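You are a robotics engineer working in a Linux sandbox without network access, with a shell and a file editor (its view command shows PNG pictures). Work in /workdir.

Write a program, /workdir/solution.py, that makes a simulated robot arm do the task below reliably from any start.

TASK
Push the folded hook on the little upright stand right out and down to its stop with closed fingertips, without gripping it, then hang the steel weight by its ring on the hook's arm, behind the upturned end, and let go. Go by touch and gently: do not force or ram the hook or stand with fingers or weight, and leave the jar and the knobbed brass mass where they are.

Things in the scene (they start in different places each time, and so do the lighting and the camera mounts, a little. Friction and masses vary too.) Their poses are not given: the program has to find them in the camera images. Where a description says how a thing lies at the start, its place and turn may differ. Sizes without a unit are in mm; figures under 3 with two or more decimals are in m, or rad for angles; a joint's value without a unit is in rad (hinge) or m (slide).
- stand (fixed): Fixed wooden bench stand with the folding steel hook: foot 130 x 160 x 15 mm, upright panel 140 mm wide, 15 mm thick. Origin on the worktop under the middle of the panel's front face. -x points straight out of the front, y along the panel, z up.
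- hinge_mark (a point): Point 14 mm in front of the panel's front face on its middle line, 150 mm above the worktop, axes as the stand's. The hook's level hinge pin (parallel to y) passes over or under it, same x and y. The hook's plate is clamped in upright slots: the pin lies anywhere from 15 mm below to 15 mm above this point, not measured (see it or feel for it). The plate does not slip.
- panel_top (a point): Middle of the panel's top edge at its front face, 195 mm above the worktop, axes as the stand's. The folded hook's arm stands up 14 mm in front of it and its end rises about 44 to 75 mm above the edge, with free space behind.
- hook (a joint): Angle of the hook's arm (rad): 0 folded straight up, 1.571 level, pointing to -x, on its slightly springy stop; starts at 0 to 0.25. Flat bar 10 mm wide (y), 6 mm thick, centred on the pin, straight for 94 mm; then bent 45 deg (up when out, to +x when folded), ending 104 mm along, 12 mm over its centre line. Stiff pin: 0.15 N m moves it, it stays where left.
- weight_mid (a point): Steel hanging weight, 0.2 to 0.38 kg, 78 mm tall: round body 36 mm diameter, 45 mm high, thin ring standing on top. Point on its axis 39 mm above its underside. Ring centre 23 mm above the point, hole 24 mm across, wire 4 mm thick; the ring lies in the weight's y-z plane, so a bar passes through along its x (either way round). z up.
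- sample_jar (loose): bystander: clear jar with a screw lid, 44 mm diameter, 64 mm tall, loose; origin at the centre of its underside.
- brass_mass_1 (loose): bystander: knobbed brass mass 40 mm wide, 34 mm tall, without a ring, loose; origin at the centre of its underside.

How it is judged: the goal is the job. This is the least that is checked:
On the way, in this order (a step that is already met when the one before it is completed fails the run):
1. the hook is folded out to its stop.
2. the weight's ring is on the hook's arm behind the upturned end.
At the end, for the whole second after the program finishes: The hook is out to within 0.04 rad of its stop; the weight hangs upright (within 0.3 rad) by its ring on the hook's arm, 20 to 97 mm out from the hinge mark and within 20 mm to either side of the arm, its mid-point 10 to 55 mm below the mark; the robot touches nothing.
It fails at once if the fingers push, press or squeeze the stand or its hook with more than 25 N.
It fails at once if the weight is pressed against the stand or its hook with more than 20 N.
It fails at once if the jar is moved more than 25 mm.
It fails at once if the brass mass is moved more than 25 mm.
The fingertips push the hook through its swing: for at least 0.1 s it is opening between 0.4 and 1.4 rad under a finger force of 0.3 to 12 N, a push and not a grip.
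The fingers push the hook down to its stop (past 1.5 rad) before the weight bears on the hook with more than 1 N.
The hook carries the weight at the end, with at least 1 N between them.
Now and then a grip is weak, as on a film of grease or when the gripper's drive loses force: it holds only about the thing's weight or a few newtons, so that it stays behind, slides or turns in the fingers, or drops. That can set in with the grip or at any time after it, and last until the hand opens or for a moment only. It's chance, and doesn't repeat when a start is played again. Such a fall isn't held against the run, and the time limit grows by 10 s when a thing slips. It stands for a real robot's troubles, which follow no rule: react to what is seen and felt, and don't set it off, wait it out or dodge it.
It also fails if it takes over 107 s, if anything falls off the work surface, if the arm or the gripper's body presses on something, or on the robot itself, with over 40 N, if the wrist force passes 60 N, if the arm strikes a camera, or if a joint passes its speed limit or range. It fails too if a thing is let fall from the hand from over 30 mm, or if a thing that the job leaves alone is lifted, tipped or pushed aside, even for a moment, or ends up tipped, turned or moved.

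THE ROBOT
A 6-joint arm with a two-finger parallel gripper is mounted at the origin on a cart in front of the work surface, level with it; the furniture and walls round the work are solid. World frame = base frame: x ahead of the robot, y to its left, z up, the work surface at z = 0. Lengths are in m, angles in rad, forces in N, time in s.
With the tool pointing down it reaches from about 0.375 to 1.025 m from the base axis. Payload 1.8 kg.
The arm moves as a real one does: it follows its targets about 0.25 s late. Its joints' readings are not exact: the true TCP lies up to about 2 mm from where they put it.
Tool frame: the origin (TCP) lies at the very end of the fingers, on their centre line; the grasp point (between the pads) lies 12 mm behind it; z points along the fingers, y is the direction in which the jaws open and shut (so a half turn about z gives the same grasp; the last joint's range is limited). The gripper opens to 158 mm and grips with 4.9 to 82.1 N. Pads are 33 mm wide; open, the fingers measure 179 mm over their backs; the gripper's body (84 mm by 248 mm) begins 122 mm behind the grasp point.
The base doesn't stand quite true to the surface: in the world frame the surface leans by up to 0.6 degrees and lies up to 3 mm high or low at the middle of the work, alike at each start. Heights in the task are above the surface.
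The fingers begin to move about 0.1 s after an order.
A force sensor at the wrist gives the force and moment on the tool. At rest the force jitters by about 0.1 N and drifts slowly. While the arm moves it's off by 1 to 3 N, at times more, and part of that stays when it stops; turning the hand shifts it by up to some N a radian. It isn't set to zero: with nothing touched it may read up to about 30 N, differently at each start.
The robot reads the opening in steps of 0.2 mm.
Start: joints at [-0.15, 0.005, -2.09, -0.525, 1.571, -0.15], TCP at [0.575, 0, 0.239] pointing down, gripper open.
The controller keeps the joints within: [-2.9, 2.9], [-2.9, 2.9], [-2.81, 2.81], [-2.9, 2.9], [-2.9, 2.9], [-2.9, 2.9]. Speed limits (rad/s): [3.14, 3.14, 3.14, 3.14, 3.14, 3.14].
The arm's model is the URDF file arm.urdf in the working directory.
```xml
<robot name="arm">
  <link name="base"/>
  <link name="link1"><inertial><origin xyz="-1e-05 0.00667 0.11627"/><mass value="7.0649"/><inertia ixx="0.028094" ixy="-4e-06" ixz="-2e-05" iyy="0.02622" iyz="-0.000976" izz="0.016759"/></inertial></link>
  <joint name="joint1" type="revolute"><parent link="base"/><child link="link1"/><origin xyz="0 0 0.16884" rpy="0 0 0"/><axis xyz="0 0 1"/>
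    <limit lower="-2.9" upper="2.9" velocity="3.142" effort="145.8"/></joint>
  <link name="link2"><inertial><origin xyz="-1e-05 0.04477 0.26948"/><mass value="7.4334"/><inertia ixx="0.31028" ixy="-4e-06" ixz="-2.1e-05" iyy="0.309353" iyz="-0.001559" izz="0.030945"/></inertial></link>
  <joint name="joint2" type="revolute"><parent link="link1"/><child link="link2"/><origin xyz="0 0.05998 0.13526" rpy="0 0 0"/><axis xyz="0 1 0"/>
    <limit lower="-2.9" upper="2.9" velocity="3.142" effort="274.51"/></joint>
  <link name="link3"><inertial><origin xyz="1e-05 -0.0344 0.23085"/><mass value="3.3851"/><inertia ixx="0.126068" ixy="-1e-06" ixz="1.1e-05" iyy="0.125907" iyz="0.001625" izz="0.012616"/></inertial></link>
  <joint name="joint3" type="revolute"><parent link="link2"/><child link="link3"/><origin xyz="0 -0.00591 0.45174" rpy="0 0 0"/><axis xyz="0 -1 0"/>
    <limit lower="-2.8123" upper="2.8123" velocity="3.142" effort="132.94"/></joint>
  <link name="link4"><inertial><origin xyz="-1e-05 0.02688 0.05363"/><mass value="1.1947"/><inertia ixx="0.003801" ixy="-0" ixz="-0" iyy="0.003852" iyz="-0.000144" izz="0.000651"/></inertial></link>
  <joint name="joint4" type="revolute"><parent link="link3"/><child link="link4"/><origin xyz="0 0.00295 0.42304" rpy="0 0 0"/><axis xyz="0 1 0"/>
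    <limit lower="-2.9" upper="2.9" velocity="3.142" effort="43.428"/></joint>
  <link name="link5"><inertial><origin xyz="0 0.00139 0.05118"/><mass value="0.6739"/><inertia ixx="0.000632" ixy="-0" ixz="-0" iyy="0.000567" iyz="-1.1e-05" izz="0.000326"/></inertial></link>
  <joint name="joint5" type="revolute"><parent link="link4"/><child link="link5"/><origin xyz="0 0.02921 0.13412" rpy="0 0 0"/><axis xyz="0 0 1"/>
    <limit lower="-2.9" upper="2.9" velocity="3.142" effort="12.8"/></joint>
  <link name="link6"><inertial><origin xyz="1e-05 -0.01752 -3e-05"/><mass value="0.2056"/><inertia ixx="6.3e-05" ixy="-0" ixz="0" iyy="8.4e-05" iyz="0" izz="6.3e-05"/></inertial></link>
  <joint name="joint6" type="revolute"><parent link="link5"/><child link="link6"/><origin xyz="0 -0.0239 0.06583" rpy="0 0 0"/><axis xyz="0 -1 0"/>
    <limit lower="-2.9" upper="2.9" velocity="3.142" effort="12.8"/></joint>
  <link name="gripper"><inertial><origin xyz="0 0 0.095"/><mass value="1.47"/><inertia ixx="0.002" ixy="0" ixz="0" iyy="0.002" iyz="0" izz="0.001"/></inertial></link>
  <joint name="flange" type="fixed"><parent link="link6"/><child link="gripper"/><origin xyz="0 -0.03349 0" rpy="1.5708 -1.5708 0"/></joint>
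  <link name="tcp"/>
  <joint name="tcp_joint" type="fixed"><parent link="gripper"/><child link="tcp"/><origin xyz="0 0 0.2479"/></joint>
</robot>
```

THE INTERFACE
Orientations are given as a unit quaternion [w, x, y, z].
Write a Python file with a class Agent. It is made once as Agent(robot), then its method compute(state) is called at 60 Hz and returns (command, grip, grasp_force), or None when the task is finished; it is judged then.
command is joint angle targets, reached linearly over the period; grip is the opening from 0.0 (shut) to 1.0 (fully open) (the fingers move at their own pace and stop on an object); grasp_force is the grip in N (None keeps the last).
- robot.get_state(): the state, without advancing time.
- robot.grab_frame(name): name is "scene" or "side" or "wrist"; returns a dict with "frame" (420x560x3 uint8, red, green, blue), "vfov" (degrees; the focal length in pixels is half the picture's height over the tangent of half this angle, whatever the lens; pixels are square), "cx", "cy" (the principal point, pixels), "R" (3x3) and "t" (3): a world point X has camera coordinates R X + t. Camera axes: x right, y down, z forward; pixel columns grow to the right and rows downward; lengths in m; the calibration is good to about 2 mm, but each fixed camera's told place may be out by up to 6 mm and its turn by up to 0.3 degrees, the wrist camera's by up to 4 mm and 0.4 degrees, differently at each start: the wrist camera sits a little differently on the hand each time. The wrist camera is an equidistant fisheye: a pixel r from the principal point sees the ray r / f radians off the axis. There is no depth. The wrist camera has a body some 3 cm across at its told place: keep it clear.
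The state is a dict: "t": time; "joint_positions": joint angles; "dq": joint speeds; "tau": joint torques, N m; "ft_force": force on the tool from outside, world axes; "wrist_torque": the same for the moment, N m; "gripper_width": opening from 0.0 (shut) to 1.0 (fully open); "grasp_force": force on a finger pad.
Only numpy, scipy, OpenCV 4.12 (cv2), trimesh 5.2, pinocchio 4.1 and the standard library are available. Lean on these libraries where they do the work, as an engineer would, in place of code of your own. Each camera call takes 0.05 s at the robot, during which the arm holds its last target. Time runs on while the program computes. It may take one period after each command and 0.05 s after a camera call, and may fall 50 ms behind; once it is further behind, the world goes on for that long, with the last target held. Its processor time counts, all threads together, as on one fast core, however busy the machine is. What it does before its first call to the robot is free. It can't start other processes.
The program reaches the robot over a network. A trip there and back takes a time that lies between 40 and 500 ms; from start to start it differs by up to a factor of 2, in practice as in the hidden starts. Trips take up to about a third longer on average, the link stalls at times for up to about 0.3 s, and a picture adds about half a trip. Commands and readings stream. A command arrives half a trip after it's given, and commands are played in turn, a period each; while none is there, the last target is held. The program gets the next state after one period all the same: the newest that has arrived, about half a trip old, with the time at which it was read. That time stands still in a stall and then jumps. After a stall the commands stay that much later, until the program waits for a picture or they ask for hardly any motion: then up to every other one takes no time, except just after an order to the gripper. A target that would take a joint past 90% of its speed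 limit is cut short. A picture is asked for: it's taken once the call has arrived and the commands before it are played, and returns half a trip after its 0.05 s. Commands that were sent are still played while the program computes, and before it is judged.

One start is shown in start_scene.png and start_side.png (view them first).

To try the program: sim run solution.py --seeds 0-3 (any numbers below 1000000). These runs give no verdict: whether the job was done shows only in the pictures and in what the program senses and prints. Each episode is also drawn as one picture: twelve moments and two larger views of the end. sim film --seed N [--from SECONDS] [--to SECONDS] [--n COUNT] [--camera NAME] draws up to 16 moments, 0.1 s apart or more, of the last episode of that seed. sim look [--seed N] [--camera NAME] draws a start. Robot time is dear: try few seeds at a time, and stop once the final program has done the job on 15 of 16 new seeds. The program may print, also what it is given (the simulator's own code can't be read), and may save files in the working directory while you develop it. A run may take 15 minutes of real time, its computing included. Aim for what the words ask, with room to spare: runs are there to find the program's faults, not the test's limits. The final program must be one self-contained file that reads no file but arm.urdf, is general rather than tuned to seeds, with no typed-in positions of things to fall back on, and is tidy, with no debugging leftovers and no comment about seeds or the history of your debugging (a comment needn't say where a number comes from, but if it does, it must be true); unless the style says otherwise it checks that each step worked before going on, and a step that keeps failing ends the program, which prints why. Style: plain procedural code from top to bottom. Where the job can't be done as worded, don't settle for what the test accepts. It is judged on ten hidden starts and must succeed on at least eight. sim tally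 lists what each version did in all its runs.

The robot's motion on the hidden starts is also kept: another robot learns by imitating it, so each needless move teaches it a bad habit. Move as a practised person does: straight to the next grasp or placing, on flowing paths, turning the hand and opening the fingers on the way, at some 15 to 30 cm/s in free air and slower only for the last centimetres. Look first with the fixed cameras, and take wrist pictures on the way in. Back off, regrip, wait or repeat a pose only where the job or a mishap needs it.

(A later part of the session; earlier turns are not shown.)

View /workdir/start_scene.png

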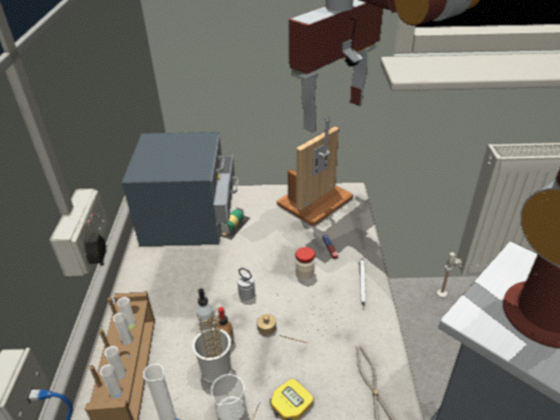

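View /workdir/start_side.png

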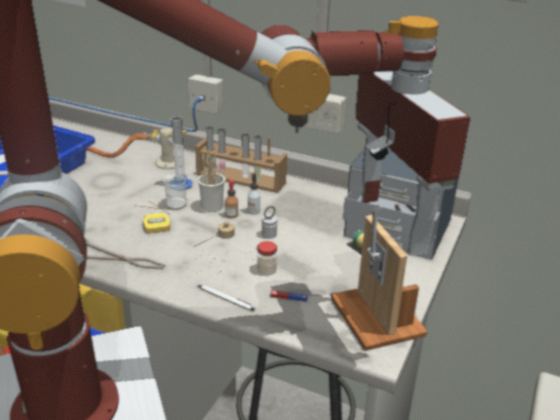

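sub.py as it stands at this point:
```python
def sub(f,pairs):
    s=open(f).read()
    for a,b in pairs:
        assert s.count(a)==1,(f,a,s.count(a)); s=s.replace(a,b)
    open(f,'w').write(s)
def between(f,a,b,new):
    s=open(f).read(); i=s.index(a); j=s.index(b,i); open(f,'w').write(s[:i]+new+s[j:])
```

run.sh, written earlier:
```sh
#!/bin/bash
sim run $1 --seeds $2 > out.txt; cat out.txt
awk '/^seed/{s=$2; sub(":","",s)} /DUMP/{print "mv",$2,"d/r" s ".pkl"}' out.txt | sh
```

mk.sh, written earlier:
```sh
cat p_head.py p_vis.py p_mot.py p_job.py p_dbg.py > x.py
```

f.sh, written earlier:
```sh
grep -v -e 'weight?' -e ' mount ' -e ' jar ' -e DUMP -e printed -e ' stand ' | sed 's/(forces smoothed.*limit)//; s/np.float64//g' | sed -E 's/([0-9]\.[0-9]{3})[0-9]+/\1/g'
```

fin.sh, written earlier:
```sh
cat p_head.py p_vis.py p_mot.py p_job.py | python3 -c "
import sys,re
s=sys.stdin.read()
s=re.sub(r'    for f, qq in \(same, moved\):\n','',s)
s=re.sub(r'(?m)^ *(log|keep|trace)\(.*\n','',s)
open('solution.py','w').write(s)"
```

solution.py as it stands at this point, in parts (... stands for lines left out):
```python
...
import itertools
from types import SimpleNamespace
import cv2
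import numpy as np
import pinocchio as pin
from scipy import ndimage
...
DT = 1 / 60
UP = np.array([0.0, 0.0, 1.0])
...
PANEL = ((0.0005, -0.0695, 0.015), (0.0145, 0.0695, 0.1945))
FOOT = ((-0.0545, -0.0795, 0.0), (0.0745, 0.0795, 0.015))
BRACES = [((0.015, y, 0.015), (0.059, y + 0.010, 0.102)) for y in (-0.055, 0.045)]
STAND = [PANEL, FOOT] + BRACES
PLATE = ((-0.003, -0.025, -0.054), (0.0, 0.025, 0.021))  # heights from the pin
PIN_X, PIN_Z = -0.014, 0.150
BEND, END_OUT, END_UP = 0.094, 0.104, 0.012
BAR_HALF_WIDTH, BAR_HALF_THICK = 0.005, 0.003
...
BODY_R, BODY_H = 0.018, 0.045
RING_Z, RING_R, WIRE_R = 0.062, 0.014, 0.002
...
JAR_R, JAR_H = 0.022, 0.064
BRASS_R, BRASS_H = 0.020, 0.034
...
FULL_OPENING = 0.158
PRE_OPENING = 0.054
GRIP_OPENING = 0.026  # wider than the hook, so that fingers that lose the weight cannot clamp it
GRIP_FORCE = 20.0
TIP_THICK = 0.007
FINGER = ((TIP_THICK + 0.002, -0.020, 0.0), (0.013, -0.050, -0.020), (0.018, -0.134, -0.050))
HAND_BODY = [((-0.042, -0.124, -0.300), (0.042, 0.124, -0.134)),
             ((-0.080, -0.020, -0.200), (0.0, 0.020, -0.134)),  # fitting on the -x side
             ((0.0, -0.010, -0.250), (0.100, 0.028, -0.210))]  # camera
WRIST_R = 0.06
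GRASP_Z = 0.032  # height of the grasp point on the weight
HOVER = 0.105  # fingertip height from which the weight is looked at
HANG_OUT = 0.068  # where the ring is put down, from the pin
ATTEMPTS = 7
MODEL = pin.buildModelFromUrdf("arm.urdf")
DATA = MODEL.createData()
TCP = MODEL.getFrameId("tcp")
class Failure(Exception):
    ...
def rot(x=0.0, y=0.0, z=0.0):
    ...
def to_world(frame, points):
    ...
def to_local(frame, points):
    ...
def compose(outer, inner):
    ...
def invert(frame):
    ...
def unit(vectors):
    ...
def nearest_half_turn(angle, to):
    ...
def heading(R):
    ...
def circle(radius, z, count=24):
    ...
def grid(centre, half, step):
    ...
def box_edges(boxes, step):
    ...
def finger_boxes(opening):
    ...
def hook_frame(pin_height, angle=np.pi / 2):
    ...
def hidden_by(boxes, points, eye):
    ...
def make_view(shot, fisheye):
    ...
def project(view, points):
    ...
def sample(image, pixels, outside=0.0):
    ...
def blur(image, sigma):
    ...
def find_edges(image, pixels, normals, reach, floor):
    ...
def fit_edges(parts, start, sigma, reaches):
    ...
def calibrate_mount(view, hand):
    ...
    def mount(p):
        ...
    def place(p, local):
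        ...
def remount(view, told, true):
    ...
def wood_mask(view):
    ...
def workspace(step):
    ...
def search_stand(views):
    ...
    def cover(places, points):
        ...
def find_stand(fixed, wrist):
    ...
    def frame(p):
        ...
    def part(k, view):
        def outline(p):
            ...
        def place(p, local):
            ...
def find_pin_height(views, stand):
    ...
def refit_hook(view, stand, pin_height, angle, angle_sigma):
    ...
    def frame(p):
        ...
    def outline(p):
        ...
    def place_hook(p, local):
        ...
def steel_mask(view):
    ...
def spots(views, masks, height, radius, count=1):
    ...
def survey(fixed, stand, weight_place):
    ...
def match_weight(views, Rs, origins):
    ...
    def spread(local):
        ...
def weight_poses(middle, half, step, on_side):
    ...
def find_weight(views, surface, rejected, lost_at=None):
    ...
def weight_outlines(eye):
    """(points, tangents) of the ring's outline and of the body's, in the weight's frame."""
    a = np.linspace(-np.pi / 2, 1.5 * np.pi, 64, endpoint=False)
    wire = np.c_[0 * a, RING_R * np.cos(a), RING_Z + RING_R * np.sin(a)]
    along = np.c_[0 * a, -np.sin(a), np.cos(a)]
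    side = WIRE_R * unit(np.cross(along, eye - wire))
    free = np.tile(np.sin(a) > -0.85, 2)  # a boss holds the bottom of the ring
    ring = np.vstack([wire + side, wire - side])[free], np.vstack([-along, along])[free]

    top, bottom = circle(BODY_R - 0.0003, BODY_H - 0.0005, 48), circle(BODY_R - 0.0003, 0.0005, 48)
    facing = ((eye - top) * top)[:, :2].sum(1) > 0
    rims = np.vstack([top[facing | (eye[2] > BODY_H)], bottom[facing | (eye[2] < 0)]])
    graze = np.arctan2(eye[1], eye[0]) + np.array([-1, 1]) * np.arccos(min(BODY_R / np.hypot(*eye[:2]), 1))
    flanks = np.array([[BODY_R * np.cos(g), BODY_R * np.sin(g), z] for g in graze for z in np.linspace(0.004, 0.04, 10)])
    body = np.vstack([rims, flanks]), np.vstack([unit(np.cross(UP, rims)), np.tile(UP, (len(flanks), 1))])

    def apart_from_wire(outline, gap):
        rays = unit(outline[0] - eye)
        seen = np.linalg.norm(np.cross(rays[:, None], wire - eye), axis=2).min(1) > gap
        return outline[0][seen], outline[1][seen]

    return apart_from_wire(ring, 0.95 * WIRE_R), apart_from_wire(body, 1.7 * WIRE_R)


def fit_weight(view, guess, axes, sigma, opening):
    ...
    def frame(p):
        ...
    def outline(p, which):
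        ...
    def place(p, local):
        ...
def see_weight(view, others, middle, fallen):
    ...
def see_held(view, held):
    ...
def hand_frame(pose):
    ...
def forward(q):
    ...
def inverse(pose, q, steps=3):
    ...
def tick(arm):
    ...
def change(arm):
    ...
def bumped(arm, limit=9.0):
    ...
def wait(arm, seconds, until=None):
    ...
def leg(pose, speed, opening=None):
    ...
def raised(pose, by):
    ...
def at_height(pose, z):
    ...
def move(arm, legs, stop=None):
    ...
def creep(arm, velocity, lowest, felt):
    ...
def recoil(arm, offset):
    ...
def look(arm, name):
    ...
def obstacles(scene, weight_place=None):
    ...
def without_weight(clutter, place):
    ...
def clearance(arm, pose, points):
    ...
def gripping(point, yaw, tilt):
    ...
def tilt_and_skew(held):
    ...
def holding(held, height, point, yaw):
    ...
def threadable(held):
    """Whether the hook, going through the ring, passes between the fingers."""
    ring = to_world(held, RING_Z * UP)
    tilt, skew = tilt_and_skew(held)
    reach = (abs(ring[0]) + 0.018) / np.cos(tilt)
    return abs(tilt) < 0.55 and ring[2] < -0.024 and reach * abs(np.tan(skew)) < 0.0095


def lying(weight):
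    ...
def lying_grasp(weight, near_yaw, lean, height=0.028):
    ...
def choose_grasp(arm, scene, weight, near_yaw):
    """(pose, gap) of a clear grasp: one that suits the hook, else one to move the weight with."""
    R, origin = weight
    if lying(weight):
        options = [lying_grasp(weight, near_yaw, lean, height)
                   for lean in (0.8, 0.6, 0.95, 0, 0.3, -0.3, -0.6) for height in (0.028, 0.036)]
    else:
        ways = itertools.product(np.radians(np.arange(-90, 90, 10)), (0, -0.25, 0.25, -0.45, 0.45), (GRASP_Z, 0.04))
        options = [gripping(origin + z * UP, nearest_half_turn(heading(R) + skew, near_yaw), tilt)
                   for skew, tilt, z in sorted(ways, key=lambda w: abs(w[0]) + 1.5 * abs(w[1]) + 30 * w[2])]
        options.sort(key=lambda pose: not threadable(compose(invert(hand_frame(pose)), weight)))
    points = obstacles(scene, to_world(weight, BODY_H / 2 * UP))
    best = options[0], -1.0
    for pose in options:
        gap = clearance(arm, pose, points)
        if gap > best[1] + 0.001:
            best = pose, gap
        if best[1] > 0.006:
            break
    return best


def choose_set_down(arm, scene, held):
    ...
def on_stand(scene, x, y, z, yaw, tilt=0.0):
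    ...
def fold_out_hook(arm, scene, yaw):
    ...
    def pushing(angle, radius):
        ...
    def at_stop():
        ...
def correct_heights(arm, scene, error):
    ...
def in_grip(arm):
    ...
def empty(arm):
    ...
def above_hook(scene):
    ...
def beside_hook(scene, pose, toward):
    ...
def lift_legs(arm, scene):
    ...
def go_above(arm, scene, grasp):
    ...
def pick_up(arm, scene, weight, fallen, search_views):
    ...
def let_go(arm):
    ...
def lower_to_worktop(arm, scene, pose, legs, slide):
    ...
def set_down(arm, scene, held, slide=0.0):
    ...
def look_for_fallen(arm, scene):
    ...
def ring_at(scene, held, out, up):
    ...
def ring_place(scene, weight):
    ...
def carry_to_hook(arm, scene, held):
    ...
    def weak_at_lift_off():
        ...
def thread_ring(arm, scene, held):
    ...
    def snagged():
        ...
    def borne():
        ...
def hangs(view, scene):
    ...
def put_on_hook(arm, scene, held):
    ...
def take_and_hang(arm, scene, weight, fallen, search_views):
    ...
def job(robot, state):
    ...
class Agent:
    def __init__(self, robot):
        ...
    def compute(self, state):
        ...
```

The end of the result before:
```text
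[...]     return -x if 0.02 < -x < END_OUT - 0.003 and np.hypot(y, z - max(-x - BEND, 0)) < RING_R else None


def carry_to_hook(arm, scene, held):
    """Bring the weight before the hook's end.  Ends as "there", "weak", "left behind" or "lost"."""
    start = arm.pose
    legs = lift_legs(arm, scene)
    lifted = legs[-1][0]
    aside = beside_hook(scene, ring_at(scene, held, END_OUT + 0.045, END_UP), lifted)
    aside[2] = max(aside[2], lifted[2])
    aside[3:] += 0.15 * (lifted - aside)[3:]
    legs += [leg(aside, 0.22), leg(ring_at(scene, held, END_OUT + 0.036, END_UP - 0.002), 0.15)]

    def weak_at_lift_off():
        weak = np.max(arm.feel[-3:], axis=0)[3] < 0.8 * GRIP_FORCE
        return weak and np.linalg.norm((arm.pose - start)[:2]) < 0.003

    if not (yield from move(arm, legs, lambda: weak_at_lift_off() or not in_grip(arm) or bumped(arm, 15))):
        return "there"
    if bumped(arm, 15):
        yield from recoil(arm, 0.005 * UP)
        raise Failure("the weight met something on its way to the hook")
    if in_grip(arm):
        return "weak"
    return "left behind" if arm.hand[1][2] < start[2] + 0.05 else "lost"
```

```bash
cd /workdir; cat > t18.py <<'E'
exec(open('lib.py').read())
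from collections import Counter
rng=np.random.default_rng(0); C=Counter(); tm=[]
for i in range(0,16,2):
    o=load(i); V=[make_view(o[n],n=='wrist') for n in('scene','side','wrist')]
    stand,pz=find_stand(V[:2],V[2]); w=find_weight(V[:2],0,[]); cl,by,bare=survey(V[:2],stand,w[1])
    sc=SimpleNamespace(stand=stand,pin_height=pz,clutter=cl,bystanders=by,bare=bare,surface=0,easy_yaw=.3)
    arm=SimpleNamespace(q=o['st']['joint_positions'])
    n=0
    while n<40:
        p=np.r_[rng.uniform(.36,.62),rng.uniform(.19,.45),0]
        if not .43<np.linalg.norm(p)<.73 or np.linalg.norm(p-stand[1])<.14 or min(np.linalg.norm((by[:96].mean(0)-p)[:2]),np.linalg.norm((by[96:].mean(0)-p)[:2]))<.068 or np.linalg.norm((cl[cl[:,2]>.06]-p)[:,:2],axis=1).min()<.045: continue
        n+=1; W=(rot(z=rng.uniform(0,np.pi)),p); t=time.time(); g,gap=choose_grasp(arm,sc,W,.3); tm.append(time.time()-t)
        held=compose(invert(hand_frame(g)),W)
        k='none' if gap<.001 else 'regrasp' if not threadable(held) else 'tilt' if g[4] else 'direct'
        if k=='regrasp':
            arm.pose=g
            try: choose_set_down(arm,sc,held)
            except Failure: k='noplace'
        C[k]+=1
        if k in('none','noplace'): print(i,k,p,gap)
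print(C,np.percentile(tm,[50,90,100]))
E
python3 t18.py
sed 's/(0, -0.25, 0.25, -0.45, 0.45), (GRASP/(0.45,), (GRASP/' x.py > xa.py; sed 's/(0, -0.25, 0.25, -0.45, 0.45), (GRASP/(-0.45,), (GRASP/' x.py > xb.py; ./run.sh xa.py 10 | sh f.sh; ./run.sh xb.py 13 | sh f.sh
```

```text
Counter({'direct': 264, 'regrasp': 28, 'tilt': 28}) [0.01 0.07 0.24]
seed 10: ran (19.09 s, 0.29 s of it while the program computed)
  peaks : {'wrist_N': 6.67, 'joint_speed': 0.63}
    0.00 grasp [ 0.405  0.343  0.018 -1.047  0.45 ] 0.02 [0]
    6.34 stop True 2.493 [ 0.349 -0.195  1.24   0.632]
    6.41 grasp [ 0.405  0.343  0.018 -1.047  0.45 ] 0.02 [0]
    8.33 see [406.114 338.95    0.11 ] [-1.886  0.95   0.774] 115.402 [-0.  0.  1.] [(0.96)]
    8.33 grasp [ 0.404  0.344  0.021 -1.127  0.45 ] 0.02 [0]
    10.24 gripped 0.035 19.998 [0.234 0.6   1.172]
    12.64 held [0.486 0.254 1.406] [-0.013 -0.342  0.273] 0.873
    12.64 held [0.524 0.245 1.462] [-0.025 -0.468  0.299] 0.878
    12.64 hook [ 2.91  -0.815  0.073  1.003] 1.570 0.863
    16.21 thread True 1.519 [-0.563 -0.513  2.078  0.001] [-0.087 -0.     0.102]
    17.37 hangs 0.775 [0.004 0.009 1.   ] -0.567
    17.37 ring at [-66.11    0.462  -7.189]
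    The weight hangs on the hook.
seed 10 drawn, picture: /workdir/pics/film_46_10.png
1 run
seed 13: ran (21.47 s, 0.3 s of it while the program computed)
  peaks : {'wrist_N': 7.63, 'joint_speed': 0.59}
    0.00 grasp [ 0.4    0.313  0.021  1.571 -0.45 ] 0.02 [0]
    7.45 stop True -0.698 [ 1.122 -0.393  1.05   0.475]
    7.48 grasp [ 0.4    0.313  0.021  1.571 -0.45 ] 0.02 [0]
    9.10 see [398.658 308.726  -1.497] [-1.342  0.726 -0.73 ] 85.366 [ 0. -0.  1.] [(0.94)]
    9.10 grasp [ 0.399  0.314  0.02   1.49  -0.45 ] 0.02 [0]
    11.17 gripped 0.035 20.000 [-1.077  0.044  0.719]
    13.34 held [-0.395  0.246 -0.957] [ 0.014 -1.092  0.089] 0.983
    13.34 held [-0.297  0.223 -1.896] [ 0.007 -1.047  0.06 ] 0.983
    13.34 hook [-0.602  0.563 -0.117 -2.93 ] 1.570 0.836
    18.20 thread True -2.632 [-0.745  0.048  2.29  -0.   ] [-0.077 -0.     0.086]
    19.52 hangs 0.523 [-0.153 -0.1    0.983] -0.698
    19.52 ring at [-66.955  -0.119  -8.305]
    The weight hangs on the hook.
seed 13 drawn, picture: /workdir/pics/film_47_13.png
1 run
```

```bash
cd /workdir; python3 - <<'E'
from sub import *
sub('p_mot.py',[("return abs(tilt) < 0.55 and","return abs(tilt) < 0.3 and"),('"""Whether the hook, going through the ring, passes between the fingers."""','"""Whether the hook can pass through the ring between the fingers, with the hand clear of the panel."""')])
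sub('p_vis.py',[("    flanks = np.array([[BODY_R * np.cos(g), BODY_R * np.sin(g), z] for g in graze for z in np.linspace(0.004, 0.04, 10)])","    flanks = np.array([[BODY_R * np.cos(g), BODY_R * np.sin(g), z]\n                       for g in graze for z in np.linspace(0.004, 0.04, 10)])")])
E
cat > t19.py <<'E'
exec(open('lib.py').read())
q0=np.array([-0.15,0.005,-2.09,-0.525,1.571,-0.15])
for tilt in(-.29,0,.29):
  m=[];g=[]
  for x,y,a,pz,sk,z in itertools.product((.56,.61),(.035,.14),(-.28,.28),(.135,.165),(-.3,0,.3),(.032,.04)):
    sc=SimpleNamespace(stand=(rot(z=a),np.array([x,y,0])),pin_height=pz,hook_angle=np.pi/2)
    held=compose(invert(hand_frame(gripping(z*UP,sk,tilt))),(np.eye(3),np.zeros(3)))
    m.append(np.min(MODEL.upperPositionLimit-np.abs(inverse(ring_at(sc,held,END_OUT+.045,END_UP),q0,30))))
    loc=to_local(hand_frame(ring_at(sc,held,HANG_OUT,-.015)),to_world(sc.stand,box_edges([PANEL],.004)[0]))
    g.append(min(np.linalg.norm(np.maximum(np.maximum(lo-loc,loc-hi),0),axis=1).min() for lo,hi in HAND_BODY))
  print(tilt,min(m),min(g))
E
python3 t19.py; python3 t18.py; sh fin.sh; sh mk.sh; sim run solution.py --seeds 100-107 | sed 's/(forces smoothed.*limit)//'
```

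```text
-0.29 -0.05744674015633944 0.058826734185893376
0 0.1781737673158288 0.024314758775550813
0.29 0.3813876903484994 0.0005109741869520346
Counter({'direct': 264, 'regrasp': 33, 'tilt': 23}) [0.01 0.05 0.24]
seed 100: ran (31.61 s, 0.72 s of it while the program computed)
  peaks : {'wrist_N': 10.85, 'joint_speed': 0.71}
  printed:
    The weight cannot be hung from this grip; moving it to a better place.
    The weight hangs on the hook.
seed 101: ran (20.59 s, 0.21 s of it while the program computed)
  peaks : {'wrist_N': 7.83, 'joint_speed': 0.56}
  printed:
    The weight hangs on the hook.
seed 102: ran (7.87 s, 0.21 s of it while the program computed)
  peaks : {'wrist_N': 15.38, 'joint_speed': 0.66}
  printed:
    Stopped: the hand met something on its way to the weight
seed 103: ran (20.77 s, 0.2 s of it while the program computed)
  peaks : {'wrist_N': 6.67, 'joint_speed': 0.57}
  printed:
    The weight hangs on the hook.
seed 104: ran (20.5 s, 0.2 s of it while the program computed)
  peaks : {'wrist_N': 9.09, 'joint_speed': 0.65}
  printed:
    The weight hangs on the hook.
seed 105: ran (45.81 s, 1.4 s of it while the program computed)
  peaks : {'wrist_N': 7.91, 'joint_speed': 0.64}
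  printed:
    The weight cannot be hung from this grip; moving it to a better place.
    Searching for the weight.
    The weight cannot be hung from this grip; moving it to a better place.
    The weight hangs on the hook.
seed 106: ran (21.43 s, 0.22 s of it while the program computed)
  peaks : {'wrist_N': 7.63, 'joint_speed': 0.63}
  printed:
    The weight hangs on the hook.
seed 107: ran (19.63 s, 0.21 s of it while the program computed)
  peaks : {'wrist_N': 8.45, 'joint_speed': 0.56}
  printed:
    The weight hangs on the hook.
seed 100 drawn, picture: /workdir/pics/film_55_100.png
seed 101 drawn, picture: /workdir/pics/film_55_101.png
seed 102 drawn, picture: /workdir/pics/film_55_102.png
seed 103 drawn, picture: /workdir/pics/film_55_103.png
seed 104 drawn, picture: /workdir/pics/film_55_104.png
seed 105 drawn, picture: /workdir/pics/film_55_105.png
seed 106 drawn, picture: /workdir/pics/film_55_106.png
seed 107 drawn, picture: /workdir/pics/film_55_107.png
8 run
```

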